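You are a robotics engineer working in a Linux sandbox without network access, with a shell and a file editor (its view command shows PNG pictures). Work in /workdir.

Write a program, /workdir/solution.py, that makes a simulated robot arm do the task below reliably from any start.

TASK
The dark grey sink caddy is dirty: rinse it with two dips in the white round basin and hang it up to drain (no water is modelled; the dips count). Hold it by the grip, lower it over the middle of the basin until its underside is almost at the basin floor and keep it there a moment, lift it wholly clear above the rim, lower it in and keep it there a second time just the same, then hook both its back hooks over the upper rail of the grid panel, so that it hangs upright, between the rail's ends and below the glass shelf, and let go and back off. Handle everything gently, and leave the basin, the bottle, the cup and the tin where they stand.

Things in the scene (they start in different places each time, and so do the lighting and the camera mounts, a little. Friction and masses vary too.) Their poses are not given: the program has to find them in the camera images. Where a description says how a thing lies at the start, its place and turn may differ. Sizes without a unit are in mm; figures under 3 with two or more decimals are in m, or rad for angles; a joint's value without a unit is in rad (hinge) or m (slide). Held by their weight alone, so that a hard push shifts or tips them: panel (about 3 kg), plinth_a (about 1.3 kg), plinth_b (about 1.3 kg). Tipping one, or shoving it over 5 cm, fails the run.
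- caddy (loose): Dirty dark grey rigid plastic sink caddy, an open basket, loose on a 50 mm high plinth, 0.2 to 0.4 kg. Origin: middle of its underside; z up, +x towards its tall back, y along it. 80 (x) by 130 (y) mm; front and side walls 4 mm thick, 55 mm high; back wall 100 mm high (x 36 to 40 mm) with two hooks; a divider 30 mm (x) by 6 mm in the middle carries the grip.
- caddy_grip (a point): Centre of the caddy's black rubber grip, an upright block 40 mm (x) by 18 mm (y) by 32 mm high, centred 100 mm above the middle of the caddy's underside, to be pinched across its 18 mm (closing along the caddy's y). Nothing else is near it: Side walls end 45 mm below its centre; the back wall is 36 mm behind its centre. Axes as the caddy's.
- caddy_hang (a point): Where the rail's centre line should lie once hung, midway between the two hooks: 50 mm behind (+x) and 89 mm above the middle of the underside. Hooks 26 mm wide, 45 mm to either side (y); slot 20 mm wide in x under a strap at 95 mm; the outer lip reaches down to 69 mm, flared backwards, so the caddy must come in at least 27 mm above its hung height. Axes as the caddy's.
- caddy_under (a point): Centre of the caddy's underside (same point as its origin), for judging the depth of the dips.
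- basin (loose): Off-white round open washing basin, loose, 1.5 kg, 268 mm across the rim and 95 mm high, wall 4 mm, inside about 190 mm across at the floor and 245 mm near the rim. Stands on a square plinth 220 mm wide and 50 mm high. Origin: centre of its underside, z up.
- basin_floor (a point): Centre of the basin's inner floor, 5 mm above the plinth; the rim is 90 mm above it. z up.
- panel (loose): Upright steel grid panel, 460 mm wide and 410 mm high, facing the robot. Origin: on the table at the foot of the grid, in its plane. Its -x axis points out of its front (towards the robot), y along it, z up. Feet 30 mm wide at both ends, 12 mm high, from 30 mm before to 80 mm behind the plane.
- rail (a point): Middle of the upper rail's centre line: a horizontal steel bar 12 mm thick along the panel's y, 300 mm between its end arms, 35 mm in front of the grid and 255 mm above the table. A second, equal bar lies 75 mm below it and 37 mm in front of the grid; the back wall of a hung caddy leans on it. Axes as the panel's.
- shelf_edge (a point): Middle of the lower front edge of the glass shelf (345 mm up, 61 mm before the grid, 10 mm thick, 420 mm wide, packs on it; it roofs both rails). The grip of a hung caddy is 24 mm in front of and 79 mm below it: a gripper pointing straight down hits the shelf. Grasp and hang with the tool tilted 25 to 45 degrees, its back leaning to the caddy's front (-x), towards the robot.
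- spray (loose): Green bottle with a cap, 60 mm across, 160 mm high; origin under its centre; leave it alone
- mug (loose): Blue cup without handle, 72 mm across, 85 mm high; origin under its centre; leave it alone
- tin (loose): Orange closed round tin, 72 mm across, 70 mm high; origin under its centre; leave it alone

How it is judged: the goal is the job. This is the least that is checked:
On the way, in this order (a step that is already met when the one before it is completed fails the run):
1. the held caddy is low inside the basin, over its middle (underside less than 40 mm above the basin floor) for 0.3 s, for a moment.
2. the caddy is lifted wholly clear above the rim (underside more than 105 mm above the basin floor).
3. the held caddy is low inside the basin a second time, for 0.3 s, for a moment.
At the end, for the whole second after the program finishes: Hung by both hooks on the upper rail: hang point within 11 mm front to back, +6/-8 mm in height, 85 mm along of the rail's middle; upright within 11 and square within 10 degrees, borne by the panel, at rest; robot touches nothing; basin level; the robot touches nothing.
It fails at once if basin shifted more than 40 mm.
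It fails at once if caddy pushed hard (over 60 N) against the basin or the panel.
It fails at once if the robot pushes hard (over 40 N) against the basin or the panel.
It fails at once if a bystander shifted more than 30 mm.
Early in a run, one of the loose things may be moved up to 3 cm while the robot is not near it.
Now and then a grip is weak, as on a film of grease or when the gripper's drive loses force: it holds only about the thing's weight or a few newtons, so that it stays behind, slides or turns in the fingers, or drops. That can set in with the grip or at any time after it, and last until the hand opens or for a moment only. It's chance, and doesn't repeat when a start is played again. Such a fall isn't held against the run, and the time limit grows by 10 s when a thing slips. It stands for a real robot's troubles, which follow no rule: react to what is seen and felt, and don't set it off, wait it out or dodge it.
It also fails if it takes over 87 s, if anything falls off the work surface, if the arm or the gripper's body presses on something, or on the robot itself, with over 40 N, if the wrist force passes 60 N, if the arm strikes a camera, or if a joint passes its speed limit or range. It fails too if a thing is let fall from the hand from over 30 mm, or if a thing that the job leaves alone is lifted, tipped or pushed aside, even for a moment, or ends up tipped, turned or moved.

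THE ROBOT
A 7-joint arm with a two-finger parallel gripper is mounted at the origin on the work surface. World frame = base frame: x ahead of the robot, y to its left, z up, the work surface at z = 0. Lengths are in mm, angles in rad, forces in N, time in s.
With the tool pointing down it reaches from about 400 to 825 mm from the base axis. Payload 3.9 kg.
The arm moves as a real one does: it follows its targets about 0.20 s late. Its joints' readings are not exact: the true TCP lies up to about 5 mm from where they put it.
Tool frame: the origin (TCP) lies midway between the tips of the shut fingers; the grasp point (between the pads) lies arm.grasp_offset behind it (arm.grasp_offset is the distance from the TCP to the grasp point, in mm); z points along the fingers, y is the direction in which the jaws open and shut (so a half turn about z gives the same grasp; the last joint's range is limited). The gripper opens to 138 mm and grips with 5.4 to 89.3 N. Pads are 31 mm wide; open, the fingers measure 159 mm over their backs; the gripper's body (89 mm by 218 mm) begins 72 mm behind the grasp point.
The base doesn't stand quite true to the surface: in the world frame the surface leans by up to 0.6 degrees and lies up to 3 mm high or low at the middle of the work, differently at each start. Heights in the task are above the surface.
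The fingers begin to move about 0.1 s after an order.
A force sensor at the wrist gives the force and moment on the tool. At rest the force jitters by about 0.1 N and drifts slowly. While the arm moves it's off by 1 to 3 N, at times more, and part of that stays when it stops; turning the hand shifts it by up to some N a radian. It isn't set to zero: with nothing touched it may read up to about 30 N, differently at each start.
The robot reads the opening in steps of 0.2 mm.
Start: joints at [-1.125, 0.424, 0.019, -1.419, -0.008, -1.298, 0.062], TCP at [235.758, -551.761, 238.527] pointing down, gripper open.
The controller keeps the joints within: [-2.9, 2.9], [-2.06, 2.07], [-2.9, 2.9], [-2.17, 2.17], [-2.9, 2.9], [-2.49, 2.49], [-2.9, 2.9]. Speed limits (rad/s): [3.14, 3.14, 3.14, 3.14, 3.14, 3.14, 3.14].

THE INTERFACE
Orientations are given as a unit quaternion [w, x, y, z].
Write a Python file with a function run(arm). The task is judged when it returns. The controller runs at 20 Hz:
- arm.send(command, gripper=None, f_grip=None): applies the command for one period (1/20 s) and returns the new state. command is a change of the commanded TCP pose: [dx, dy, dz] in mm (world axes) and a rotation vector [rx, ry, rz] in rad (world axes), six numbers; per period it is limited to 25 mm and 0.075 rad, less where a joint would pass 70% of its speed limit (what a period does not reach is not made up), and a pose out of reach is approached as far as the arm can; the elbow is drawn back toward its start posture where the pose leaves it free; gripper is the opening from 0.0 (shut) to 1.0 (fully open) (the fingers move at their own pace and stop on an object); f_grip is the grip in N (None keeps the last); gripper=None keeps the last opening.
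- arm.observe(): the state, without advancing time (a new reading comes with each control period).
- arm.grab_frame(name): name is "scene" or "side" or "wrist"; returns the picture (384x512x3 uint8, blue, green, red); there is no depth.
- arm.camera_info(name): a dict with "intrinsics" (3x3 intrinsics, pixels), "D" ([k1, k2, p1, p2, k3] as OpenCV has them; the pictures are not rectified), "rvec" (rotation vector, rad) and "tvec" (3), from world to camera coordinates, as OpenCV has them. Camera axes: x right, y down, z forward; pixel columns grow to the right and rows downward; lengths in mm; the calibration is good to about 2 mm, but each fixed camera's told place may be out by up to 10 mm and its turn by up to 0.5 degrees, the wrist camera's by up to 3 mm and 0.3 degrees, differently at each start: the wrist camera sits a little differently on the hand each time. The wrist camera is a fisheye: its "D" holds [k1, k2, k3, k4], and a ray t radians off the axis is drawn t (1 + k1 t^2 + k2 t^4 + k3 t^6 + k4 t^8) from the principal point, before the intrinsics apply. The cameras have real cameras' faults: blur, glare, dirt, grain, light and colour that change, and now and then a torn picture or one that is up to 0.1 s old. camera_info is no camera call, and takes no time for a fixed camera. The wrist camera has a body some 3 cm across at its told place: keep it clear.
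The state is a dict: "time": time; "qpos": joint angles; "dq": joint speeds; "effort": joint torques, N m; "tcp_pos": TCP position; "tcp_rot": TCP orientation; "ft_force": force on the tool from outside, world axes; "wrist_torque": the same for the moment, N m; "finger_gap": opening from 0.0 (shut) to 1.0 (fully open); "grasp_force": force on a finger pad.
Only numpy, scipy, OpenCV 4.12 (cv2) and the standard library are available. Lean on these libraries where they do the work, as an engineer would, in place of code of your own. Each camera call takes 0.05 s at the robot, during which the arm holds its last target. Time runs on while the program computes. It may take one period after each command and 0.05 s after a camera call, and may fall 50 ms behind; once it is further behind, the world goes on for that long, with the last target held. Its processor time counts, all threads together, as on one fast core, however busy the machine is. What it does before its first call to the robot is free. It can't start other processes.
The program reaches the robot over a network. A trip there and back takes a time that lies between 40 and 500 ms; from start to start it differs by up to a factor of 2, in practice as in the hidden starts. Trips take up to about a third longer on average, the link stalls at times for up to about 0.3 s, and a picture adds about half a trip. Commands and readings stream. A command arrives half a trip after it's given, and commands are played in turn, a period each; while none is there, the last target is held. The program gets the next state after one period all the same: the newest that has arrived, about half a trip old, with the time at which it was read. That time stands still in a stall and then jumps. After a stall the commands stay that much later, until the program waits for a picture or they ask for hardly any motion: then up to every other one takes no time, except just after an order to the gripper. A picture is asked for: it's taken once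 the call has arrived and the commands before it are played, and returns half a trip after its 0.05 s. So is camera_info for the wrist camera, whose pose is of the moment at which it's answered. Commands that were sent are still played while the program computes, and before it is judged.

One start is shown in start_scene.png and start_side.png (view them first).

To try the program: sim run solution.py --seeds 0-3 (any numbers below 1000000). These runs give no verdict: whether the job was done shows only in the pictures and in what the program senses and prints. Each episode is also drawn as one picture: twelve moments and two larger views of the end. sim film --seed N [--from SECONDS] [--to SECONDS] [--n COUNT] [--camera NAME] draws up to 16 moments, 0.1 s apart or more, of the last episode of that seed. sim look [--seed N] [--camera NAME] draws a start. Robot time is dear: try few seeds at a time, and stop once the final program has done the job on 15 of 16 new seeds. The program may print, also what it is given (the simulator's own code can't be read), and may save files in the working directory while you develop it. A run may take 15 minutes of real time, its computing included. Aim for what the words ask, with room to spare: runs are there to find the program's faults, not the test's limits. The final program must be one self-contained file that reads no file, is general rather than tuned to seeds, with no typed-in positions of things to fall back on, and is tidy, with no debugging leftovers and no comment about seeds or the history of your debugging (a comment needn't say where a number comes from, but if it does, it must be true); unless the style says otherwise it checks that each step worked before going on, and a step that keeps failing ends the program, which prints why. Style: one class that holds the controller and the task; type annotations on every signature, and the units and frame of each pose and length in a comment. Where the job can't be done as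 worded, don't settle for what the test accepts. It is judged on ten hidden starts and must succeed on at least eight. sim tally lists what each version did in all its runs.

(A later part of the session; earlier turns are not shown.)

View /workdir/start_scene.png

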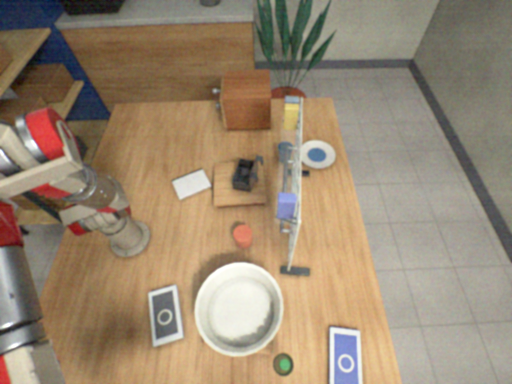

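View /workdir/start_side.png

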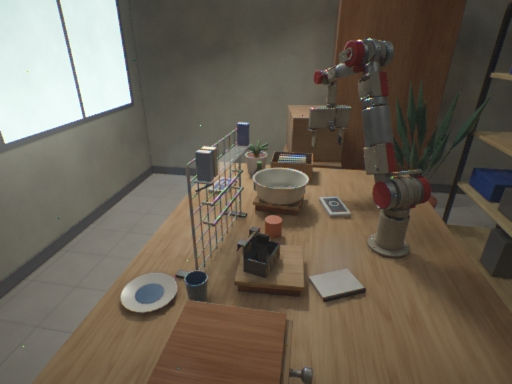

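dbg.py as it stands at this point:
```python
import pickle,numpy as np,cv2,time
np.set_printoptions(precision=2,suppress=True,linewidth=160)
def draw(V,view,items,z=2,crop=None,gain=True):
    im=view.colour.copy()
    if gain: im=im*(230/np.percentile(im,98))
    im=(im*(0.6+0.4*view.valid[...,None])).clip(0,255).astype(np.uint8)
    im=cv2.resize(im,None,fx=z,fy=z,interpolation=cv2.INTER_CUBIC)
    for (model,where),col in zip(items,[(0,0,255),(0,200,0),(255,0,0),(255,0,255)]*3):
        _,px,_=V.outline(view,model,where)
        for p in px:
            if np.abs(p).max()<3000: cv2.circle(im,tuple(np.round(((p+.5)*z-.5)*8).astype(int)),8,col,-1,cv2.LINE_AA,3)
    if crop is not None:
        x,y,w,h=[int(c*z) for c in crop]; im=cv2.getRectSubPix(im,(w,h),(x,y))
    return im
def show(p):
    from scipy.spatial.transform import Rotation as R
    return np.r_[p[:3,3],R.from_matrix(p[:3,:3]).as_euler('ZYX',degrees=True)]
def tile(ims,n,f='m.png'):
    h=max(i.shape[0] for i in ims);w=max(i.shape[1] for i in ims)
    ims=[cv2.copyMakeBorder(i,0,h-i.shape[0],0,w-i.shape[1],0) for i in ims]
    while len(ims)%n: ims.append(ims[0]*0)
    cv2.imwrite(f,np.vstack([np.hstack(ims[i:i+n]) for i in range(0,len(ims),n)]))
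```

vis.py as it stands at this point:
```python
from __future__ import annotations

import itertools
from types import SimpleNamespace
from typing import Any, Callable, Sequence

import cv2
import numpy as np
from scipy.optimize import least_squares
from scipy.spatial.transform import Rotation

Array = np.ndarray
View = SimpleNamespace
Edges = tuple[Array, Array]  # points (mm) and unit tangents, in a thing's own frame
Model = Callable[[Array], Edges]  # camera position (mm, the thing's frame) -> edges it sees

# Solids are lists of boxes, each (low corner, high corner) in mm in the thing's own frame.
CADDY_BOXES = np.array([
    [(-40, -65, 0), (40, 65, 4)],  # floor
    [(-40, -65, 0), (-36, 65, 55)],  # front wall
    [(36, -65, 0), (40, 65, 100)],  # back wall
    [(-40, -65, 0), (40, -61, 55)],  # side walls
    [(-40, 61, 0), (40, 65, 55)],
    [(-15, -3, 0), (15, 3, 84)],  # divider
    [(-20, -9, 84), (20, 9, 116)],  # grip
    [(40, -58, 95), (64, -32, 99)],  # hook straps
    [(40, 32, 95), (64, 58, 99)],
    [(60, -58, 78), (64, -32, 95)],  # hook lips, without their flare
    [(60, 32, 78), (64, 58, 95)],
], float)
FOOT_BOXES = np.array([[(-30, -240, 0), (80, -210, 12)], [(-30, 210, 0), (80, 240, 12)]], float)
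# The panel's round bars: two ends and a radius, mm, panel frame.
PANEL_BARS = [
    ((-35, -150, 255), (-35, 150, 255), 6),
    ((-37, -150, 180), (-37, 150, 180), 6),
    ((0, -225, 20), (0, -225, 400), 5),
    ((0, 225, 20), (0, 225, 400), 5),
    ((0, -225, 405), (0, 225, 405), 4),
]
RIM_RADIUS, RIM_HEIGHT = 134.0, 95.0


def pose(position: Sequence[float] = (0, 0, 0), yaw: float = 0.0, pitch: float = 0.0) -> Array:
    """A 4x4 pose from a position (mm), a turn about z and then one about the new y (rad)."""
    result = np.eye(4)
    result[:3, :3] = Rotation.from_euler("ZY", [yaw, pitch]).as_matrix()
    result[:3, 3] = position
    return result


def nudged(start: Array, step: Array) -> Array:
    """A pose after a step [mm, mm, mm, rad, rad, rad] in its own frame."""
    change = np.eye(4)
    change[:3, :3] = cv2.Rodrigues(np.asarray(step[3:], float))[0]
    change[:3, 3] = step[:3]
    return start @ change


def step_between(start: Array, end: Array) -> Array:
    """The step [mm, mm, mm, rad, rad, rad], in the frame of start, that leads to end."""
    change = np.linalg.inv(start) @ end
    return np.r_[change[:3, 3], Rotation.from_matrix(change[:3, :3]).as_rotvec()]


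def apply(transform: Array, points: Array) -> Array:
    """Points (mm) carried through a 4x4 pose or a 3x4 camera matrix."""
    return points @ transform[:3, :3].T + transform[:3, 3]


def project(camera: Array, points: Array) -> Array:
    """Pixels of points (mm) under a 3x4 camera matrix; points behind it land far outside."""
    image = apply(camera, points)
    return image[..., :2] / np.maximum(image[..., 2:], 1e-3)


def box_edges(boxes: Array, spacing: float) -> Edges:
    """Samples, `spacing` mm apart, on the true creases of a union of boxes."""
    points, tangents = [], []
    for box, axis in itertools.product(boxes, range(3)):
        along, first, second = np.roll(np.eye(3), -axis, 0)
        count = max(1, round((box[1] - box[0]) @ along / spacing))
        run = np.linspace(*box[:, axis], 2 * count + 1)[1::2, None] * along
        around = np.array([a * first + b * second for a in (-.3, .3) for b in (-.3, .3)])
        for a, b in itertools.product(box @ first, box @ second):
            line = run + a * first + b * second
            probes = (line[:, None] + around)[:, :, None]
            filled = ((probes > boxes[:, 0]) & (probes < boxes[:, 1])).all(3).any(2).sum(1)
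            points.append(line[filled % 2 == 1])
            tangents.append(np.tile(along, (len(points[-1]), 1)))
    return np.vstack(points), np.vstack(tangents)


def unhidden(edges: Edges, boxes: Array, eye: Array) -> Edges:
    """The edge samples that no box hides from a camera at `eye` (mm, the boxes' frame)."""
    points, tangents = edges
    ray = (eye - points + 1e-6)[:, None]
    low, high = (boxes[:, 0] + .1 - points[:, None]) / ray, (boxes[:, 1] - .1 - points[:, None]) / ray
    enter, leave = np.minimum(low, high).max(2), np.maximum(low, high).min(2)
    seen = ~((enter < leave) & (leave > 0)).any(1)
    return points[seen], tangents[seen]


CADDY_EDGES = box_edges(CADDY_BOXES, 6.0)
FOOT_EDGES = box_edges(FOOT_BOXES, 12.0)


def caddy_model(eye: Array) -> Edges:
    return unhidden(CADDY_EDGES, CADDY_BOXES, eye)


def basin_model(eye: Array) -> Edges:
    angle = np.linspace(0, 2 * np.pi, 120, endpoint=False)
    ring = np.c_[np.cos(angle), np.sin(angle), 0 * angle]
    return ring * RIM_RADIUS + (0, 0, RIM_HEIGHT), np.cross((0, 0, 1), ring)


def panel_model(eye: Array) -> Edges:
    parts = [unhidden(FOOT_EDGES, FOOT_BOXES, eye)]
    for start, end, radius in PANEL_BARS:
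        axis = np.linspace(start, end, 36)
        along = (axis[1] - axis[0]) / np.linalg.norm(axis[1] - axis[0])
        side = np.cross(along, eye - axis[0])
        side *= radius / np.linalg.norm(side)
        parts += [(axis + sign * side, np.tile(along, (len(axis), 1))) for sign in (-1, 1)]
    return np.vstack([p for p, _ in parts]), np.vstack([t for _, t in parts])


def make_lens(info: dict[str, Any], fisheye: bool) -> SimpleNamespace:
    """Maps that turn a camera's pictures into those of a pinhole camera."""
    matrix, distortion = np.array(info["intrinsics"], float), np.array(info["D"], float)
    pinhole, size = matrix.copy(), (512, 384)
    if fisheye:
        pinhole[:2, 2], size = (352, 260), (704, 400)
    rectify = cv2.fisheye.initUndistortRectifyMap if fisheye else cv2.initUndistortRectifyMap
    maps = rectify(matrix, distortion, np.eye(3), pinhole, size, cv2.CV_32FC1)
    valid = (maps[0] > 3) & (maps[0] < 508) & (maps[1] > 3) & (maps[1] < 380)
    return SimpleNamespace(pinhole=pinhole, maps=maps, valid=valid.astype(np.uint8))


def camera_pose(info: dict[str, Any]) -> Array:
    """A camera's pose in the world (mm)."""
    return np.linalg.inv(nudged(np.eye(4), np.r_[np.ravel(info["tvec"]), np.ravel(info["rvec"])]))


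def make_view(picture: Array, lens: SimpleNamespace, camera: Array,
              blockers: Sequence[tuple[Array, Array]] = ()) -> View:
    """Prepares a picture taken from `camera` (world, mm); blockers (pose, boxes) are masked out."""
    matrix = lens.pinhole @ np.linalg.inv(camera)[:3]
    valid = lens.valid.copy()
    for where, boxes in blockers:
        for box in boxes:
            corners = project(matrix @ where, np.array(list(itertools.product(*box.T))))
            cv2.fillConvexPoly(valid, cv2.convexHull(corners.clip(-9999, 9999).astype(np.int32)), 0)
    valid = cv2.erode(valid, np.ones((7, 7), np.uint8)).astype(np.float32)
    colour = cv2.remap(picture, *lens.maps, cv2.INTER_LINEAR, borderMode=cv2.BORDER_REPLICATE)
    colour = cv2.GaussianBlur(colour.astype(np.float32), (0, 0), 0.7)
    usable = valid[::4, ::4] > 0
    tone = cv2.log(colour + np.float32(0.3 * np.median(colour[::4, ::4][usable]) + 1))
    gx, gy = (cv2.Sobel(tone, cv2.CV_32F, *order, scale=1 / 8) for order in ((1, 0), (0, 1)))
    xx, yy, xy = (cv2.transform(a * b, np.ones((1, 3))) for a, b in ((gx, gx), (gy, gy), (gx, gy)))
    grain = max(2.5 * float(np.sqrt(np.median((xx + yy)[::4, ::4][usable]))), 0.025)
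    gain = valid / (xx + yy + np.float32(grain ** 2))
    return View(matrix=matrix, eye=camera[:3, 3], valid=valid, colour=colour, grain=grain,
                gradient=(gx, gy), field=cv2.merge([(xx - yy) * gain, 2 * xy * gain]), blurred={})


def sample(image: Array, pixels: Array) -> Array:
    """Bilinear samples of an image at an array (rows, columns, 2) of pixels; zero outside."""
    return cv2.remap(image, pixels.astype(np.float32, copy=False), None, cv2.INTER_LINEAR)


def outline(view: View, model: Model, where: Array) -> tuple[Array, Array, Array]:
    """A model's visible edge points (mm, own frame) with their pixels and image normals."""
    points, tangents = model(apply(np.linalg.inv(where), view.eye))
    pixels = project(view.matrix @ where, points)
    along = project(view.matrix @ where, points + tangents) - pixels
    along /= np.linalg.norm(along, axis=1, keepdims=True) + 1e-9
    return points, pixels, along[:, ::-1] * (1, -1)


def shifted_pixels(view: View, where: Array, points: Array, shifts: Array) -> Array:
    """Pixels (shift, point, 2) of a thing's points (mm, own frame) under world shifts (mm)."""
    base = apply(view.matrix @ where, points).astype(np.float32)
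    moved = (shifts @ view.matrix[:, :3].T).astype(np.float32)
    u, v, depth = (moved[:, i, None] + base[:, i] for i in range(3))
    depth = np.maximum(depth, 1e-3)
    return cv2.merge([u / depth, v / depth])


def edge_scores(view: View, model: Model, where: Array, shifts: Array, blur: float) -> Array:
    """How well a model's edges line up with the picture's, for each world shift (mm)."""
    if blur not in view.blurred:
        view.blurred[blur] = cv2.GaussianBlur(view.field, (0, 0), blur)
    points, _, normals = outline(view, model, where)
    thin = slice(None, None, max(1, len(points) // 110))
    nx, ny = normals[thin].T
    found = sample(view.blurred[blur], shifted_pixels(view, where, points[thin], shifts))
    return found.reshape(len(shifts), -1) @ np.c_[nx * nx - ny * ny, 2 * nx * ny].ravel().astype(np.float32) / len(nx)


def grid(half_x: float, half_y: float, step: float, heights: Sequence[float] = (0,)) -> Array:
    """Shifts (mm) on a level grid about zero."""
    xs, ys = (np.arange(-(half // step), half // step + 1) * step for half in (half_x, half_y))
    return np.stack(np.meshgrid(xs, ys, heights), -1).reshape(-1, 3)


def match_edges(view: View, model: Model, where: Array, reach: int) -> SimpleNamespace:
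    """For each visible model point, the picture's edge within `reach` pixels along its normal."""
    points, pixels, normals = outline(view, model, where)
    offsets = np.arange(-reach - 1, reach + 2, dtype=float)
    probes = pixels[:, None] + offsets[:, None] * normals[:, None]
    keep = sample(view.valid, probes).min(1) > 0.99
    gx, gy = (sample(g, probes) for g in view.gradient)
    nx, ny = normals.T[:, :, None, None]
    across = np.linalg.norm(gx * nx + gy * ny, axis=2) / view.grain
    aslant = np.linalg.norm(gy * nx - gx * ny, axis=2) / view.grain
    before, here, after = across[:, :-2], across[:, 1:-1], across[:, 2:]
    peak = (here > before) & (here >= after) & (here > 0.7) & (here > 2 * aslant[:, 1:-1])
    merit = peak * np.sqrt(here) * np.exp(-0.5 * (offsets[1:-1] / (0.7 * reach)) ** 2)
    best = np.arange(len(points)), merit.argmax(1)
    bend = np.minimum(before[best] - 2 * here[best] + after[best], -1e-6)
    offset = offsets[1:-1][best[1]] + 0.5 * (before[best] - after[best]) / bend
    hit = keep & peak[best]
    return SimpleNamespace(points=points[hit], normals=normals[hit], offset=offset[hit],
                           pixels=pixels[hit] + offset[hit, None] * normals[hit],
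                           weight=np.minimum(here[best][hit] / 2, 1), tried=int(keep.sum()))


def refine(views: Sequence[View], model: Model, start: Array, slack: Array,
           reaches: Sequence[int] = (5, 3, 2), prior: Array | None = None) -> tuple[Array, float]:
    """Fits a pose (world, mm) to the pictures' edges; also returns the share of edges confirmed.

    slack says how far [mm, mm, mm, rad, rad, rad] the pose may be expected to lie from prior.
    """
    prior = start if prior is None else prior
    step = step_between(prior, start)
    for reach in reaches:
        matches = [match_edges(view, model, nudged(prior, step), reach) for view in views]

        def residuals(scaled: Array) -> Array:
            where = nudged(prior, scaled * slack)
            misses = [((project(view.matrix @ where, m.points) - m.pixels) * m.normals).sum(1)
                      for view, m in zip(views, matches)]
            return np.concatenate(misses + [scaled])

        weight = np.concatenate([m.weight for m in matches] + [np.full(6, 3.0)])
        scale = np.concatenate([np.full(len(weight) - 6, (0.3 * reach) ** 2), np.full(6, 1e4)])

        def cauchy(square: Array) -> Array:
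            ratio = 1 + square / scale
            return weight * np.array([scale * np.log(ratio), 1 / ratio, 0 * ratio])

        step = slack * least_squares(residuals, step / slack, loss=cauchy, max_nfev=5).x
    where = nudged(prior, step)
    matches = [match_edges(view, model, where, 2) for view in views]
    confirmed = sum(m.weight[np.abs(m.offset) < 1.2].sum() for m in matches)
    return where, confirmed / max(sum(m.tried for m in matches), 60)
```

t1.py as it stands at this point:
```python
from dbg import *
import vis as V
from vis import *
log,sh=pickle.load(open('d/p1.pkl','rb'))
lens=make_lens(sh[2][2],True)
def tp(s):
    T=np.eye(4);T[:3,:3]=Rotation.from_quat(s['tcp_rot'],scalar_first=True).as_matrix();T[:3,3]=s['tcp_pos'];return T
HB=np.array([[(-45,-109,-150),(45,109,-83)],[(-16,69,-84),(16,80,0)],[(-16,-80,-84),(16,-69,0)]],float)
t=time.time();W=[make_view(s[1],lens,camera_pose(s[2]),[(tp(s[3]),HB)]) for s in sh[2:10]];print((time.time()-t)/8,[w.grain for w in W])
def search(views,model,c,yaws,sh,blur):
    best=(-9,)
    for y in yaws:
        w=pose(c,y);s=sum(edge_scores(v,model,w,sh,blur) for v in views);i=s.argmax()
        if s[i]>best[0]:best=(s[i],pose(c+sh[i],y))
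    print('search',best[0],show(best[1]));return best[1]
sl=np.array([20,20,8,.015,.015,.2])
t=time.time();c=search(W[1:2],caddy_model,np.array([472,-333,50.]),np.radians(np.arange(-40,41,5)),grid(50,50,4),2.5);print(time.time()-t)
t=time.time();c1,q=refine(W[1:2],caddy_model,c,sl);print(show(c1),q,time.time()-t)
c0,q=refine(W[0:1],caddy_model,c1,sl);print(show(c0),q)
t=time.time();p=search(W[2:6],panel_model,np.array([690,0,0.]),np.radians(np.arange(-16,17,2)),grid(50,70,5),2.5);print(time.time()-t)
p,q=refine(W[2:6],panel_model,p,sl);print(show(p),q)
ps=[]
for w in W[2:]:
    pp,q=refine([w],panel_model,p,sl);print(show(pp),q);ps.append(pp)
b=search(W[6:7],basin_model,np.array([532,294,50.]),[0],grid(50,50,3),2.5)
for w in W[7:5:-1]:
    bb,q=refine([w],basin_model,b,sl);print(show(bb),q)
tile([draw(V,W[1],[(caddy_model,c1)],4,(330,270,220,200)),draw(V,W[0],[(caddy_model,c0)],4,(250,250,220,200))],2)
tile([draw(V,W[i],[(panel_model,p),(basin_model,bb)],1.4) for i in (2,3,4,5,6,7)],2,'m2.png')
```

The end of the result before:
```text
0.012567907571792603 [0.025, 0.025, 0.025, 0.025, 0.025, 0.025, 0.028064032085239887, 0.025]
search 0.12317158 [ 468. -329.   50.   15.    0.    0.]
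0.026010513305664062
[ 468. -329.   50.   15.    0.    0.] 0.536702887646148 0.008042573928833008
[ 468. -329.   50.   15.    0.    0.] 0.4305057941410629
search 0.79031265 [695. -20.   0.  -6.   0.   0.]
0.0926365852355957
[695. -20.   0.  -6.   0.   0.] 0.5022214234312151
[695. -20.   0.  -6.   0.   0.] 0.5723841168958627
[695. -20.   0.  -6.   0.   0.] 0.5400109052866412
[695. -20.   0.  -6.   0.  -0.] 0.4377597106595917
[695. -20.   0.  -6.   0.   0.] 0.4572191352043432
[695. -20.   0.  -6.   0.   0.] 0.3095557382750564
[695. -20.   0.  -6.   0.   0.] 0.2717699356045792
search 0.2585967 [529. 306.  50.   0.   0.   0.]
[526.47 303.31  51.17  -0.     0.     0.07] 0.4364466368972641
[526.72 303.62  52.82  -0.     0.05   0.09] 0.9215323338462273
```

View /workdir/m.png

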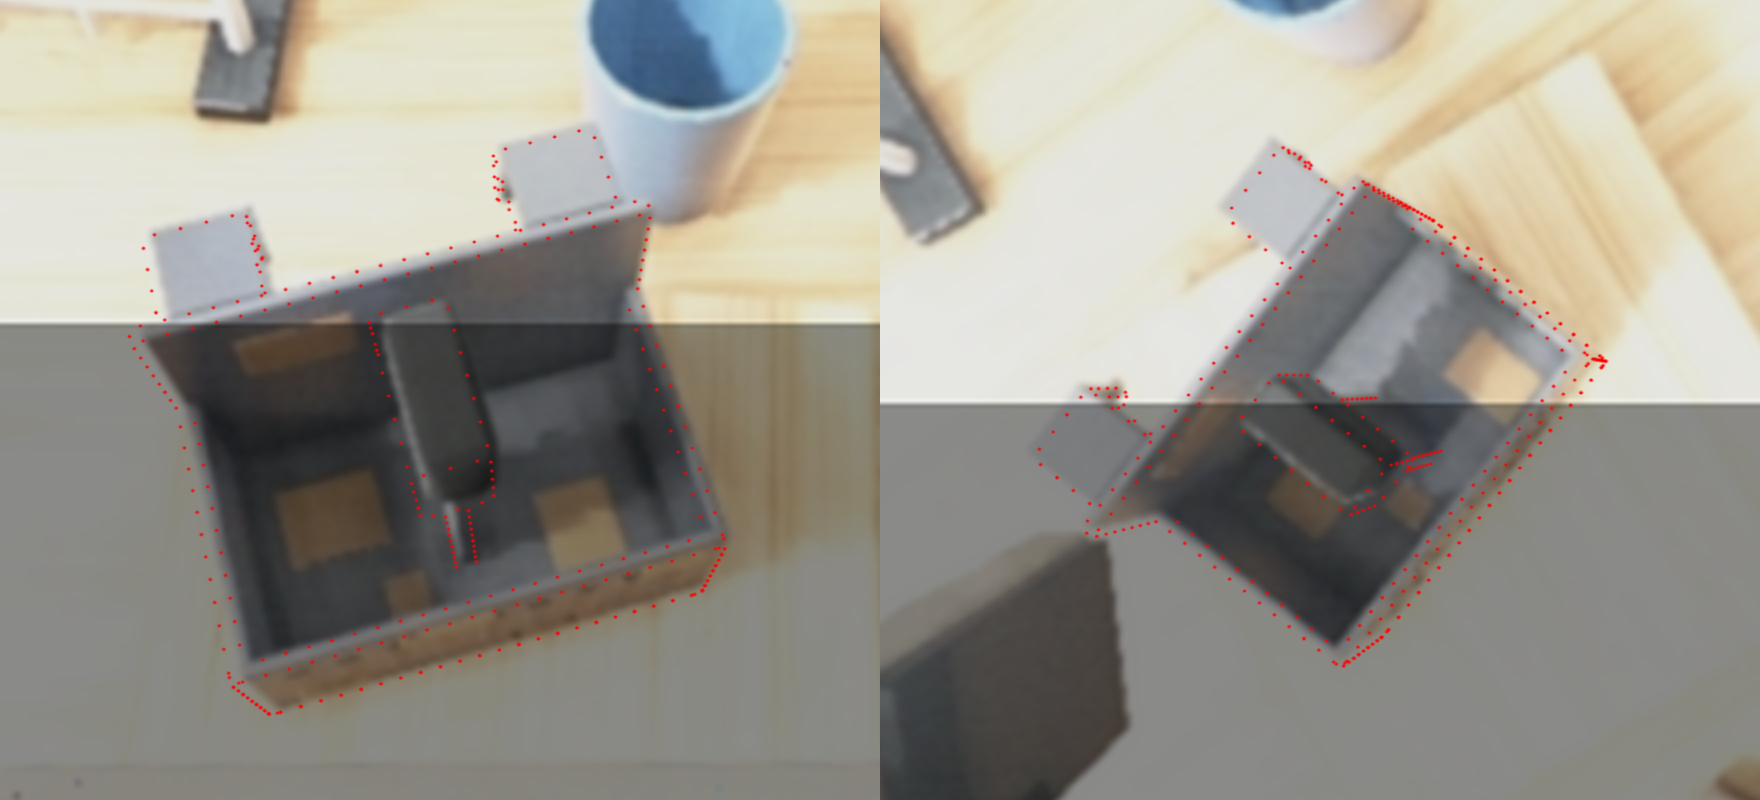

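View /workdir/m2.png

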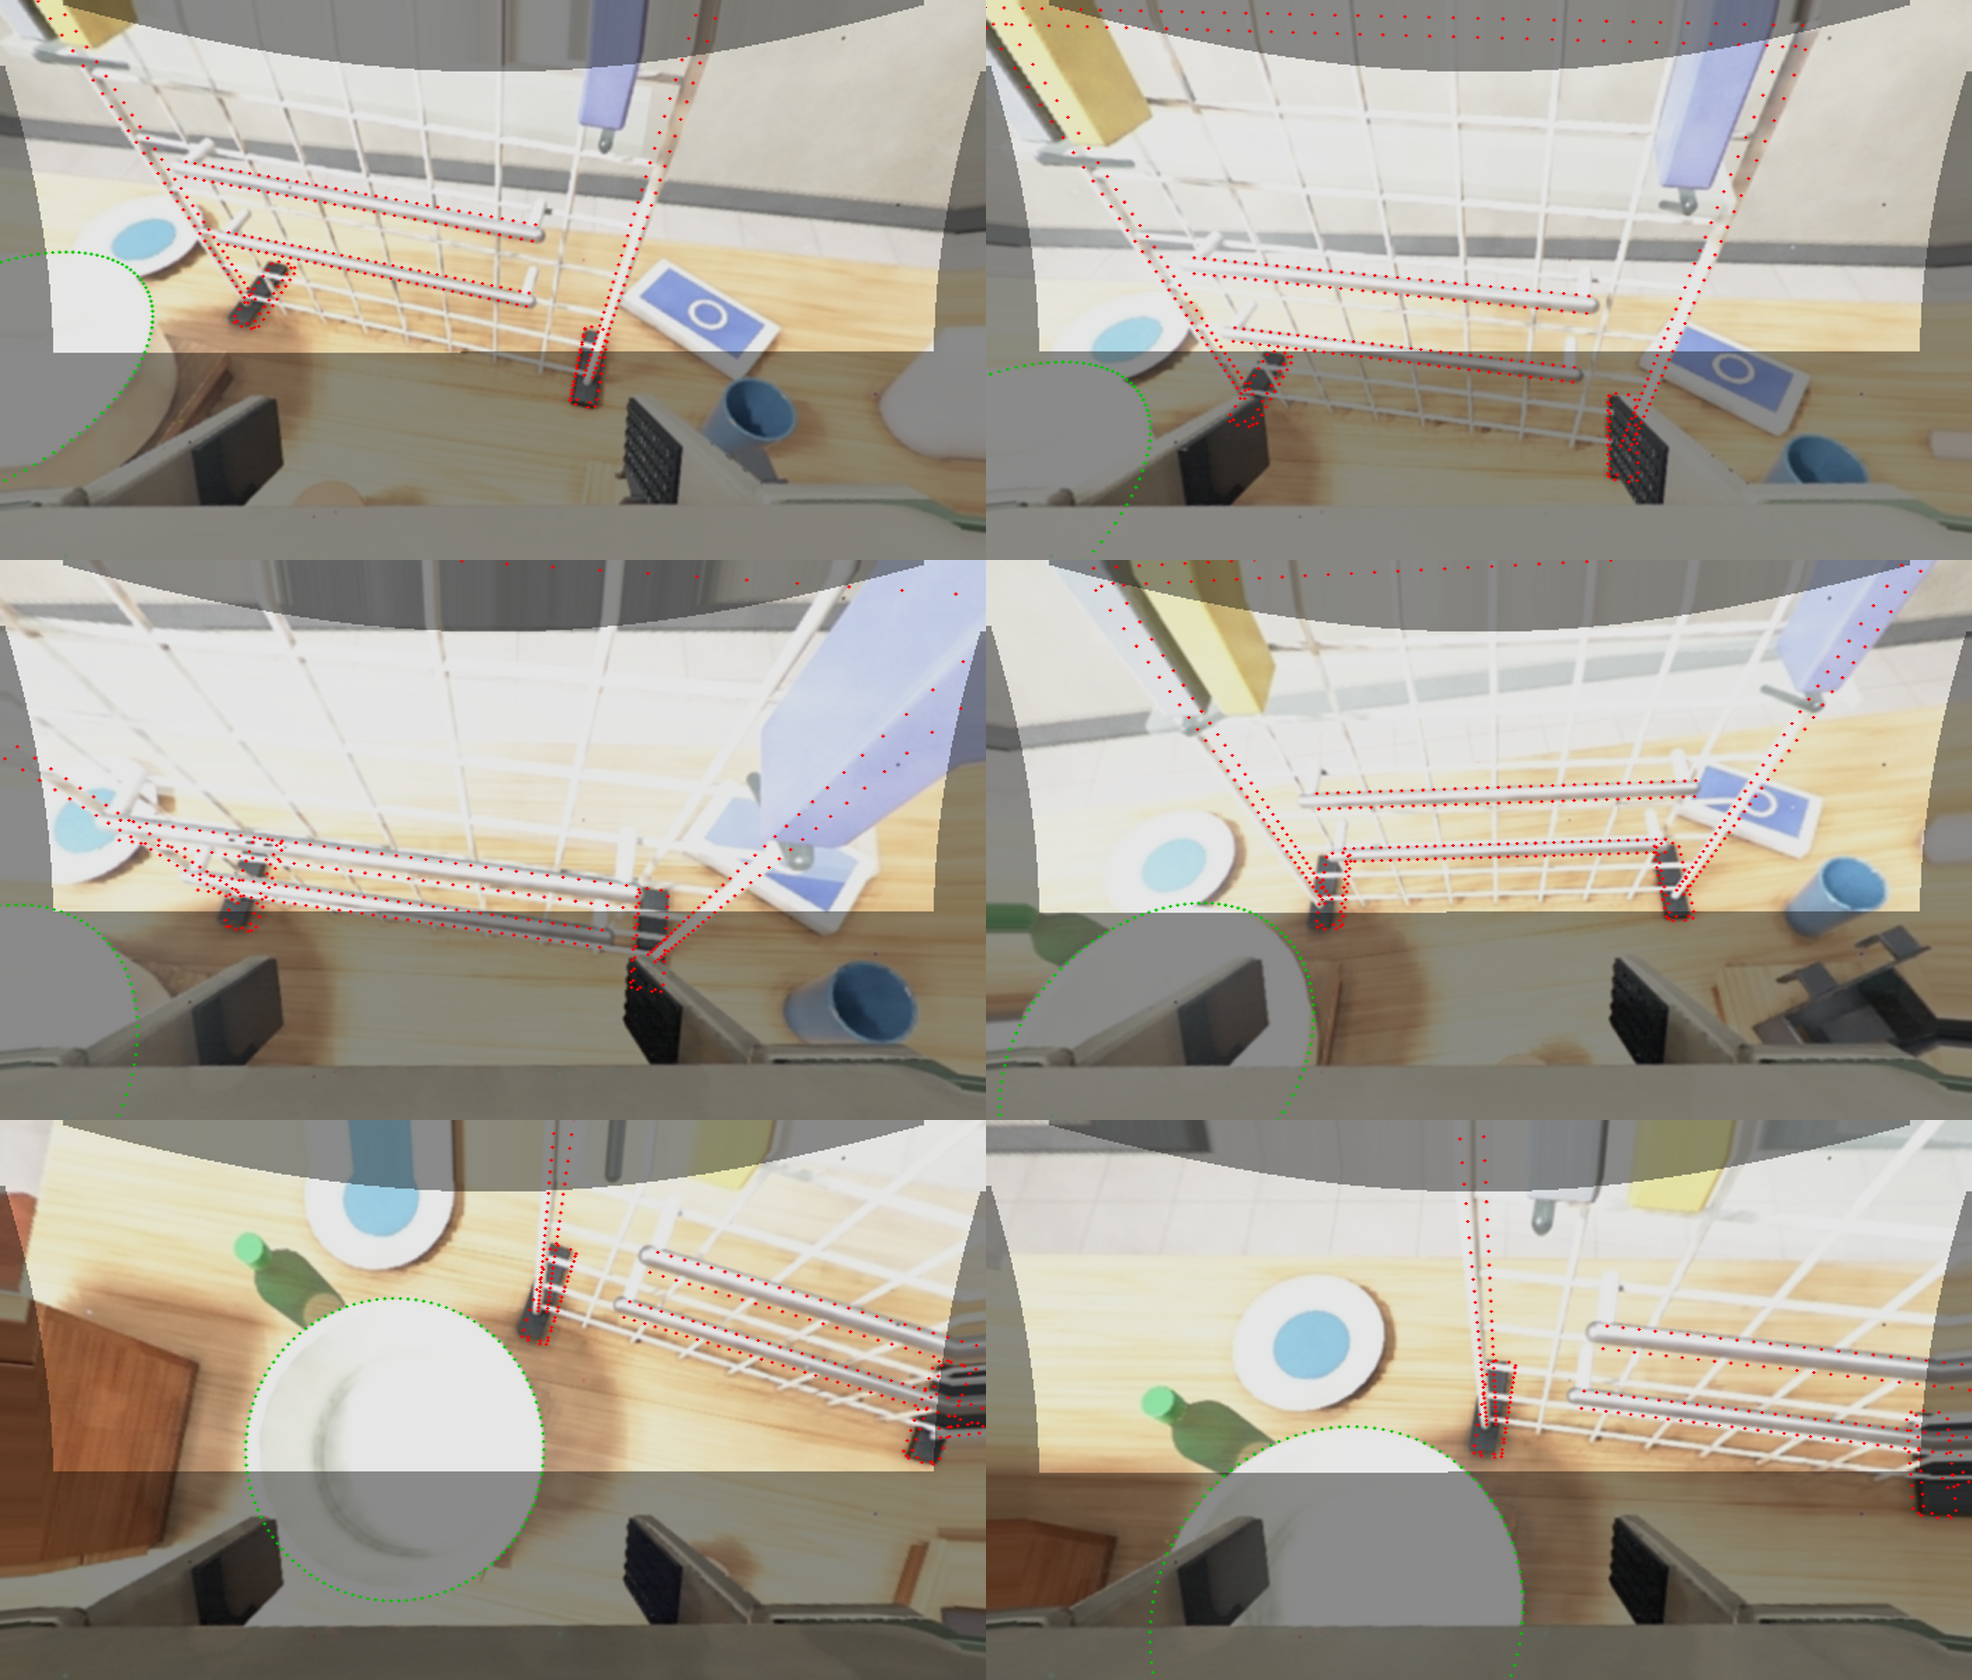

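```bash
cd /workdir; python3 - <<'E'
s=open('vis.py').read()
a=s.index("        def residuals(scaled");b=s.index("    where = nudged(prior, step)\n    matches = [match_edges(view, model, where, 2)")
s=s[:a]+'''        def residuals(scaled: Array, weight: Array | float) -> Array:
            where = nudged(prior, scaled * slack)
            misses = [((project(view.matrix @ where, m.points) - m.pixels) * m.normals).sum(1)
                      for view, m in zip(views, matches)]
            return np.r_[np.concatenate(misses) * weight, 2 * scaled]

        for softness in (0.6 * reach, 0.3 * reach):
            weight = np.concatenate([m.weight for m in matches])
            weight /= 1 + (residuals(step / slack, 1.0)[:-6] / softness) ** 2
            step = slack * least_squares(residuals, step / slack, args=(np.sqrt(weight),),
                                         method="lm", ftol=1e-3).x
'''+s[b:]
open('vis.py','w').write(s)
E
sed -i 's/\[(-45,-109,-150),(45,109,-83)\]/[(-100,-150,-90),(15,150,-83)]/' t1.py; python3 t1.py
cat > t2.py <<'E'
from dbg import *
import vis as V,glob
from vis import *
def search(views,model,c,yaws,sh,blur):
    S=np.array([sum(edge_scores(v,model,pose(c,y),sh,blur) for v in views) for y in yaws])
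    j,i=np.unravel_index(S.argmax(),S.shape)
    far=np.linalg.norm(sh-sh[i],axis=1)>60
    return pose(c+sh[i],yaws[j]),S.max(),S[:,far].max() if far.any() else 0
ims=[]
for f in sorted(glob.glob('d/fix_*')):
    d=pickle.load(open(f,'rb'))
    W=[make_view(d[n][0],make_lens(d[n][1],False),camera_pose(d[n][1])) for n in ('scene','side')]
    t=time.time()
    b=search(W,basin_model,np.array([550,0,50.]),[0],grid(250,500,8),1.5);t1=time.time()
    p=search(W,panel_model,np.array([700,0,0.]),np.radians(np.arange(-24,25,3)),grid(130,150,8),1.5);t2=time.time()
    c=max([search(W,caddy_model,np.array([500,y,50.]),np.radians(np.arange(-40,41,20)),grid(200,250,8),1.5) for y in(-250,250)],key=lambda a:a[1]);t3=time.time()
    print(*[(show(a[0])[[0,1,3]],round(float(a[1]),2),round(float(a[2]),2)) for a in (b,p,c)],np.diff([t,t1,t2,t3]))
    it=[(basin_model,b[0]),(panel_model,p[0]),(caddy_model,c[0])]
    ims.append(np.hstack([draw(V,W[0],it,1.2,(260,224,260,320)),draw(V,W[1],it,1.2,(240,224,260,320))]))
tile(ims,3,'m2.png')
E
python3 t2.py
```

View /workdir/m.png

View /workdir/m2.png

```text
0.011953771114349365 [0.025, 0.025, 0.025, 0.025, 0.025, 0.025, 0.025080584455281496, 0.025]
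search 0.4280766 [ 468. -329.   50.   15.    0.    0.]
0.024981260299682617
[ 468. -329.   50.   15.    0.    0.] 0.47537111078799804 0.010620594024658203
[ 468. -329.   50.   15.    0.    0.] 0.4042317341459299
search 0.9687265 [695. -20.   0.  -6.   0.   0.]
0.09854531288146973
[694.43 -19.82   0.13  -6.03   0.14   0.03] 0.52757825319607
[693.5  -19.62   0.48  -6.21   0.17   0.05] 0.6359665759680057
[694.07 -19.08   0.39  -6.1    0.24   0.16] 0.5472724958680759
[693.71 -20.2    1.63  -6.14   0.16  -0.26] 0.5271354386660017
[695.7  -19.    -1.01  -5.83   0.16   0.16] 0.5365468927169155
[694.28 -19.81   1.72  -5.93   0.     0.33] 0.3406513219411544
[695.27 -19.71  -1.48  -5.75   0.21   0.4 ] 0.3595518433575107
search 0.35845107 [529. 303.  50.   0.   0.   0.]
[526.4  303.26  51.43  -0.     0.01   0.08] 0.8031608245193895
[526.83 303.79  52.51  -0.     0.1    0.1 ] 0.7756177619942334
(array([534., 312.,   0.]), 1.35, 0.48) (array([700.,  16.,  -6.]), 0.69, 0.5) (array([ 468., -338.,   20.]), 0.52, 0.31) [0.02 0.06 0.08]
(array([ 518., -280.,    0.]), 1.32, 0.52) (array([676., -40.,   3.]), 0.72, 0.57) (array([388., 306.,   0.]), 0.79, 0.45) [0.02 0.06 0.08]
(array([470., 248.,   0.]), 1.1, 0.49) (array([692., -48.,   6.]), 0.61, 0.47) (array([ 468., -346.,  -20.]), 0.4, 0.38) [0.02 0.06 0.08]
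(array([ 462., -256.,    0.]), 1.01, 0.44) (array([716., -40.,  -3.]), 0.62, 0.43) (array([500., 346., -20.]), 0.54, 0.37) [0.01 0.06 0.08]
(array([510., 264.,   0.]), 1.39, 0.45) (array([716.,  88.,   3.]), 0.57, 0.41) (array([ 516., -306.,  -20.]), 0.63, 0.23) [0.02 0.06 0.08]
(array([486., 360.,   0.]), 1.42, 0.51) (array([724.,  16.,  -3.]), 0.67, 0.46) (array([ 436., -242.,    0.]), 0.48, 0.34) [0.02 0.06 0.08]
(array([ 422., -200.,    0.]), 1.31, 0.42) (array([692.,  -8.,  -3.]), 0.66, 0.44) (array([468., 266., -20.]), 0.79, 0.39) [0.02 0.06 0.08]
(array([ 478., -232.,    0.]), 1.01, 0.4) (array([684.,   8.,   0.]), 0.63, 0.4) (array([508., 234.,   0.]), 0.6, 0.4) [0.02 0.06 0.08]
(array([454., 328.,   0.]), 1.31, 0.45) (array([724.,  16.,   3.]), 0.6, 0.46) (array([ 548., -202.,    0.]), 0.61, 0.26) [0.02 0.06 0.08]
(array([430., 256.,   0.]), 1.1, 0.41) (array([692., -16.,   6.]), 0.53, 0.37) (array([700.,   2.,  20.]), 0.4, 0.33) [0.02 0.06 0.08]
(array([510., 312.,   0.]), 1.45, 0.41) (array([732., -64.,  -6.]), 0.67, 0.55) (array([ 556., -234.,    0.]), 0.45, 0.37) [0.02 0.06 0.08]
(array([ 430., -256.,    0.]), 1.27, 0.52) (array([708.,  -8.,  -6.]), 0.65, 0.45) (array([452., 322.,   0.]), 0.71, 0.29) [0.02 0.06 0.07]
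```

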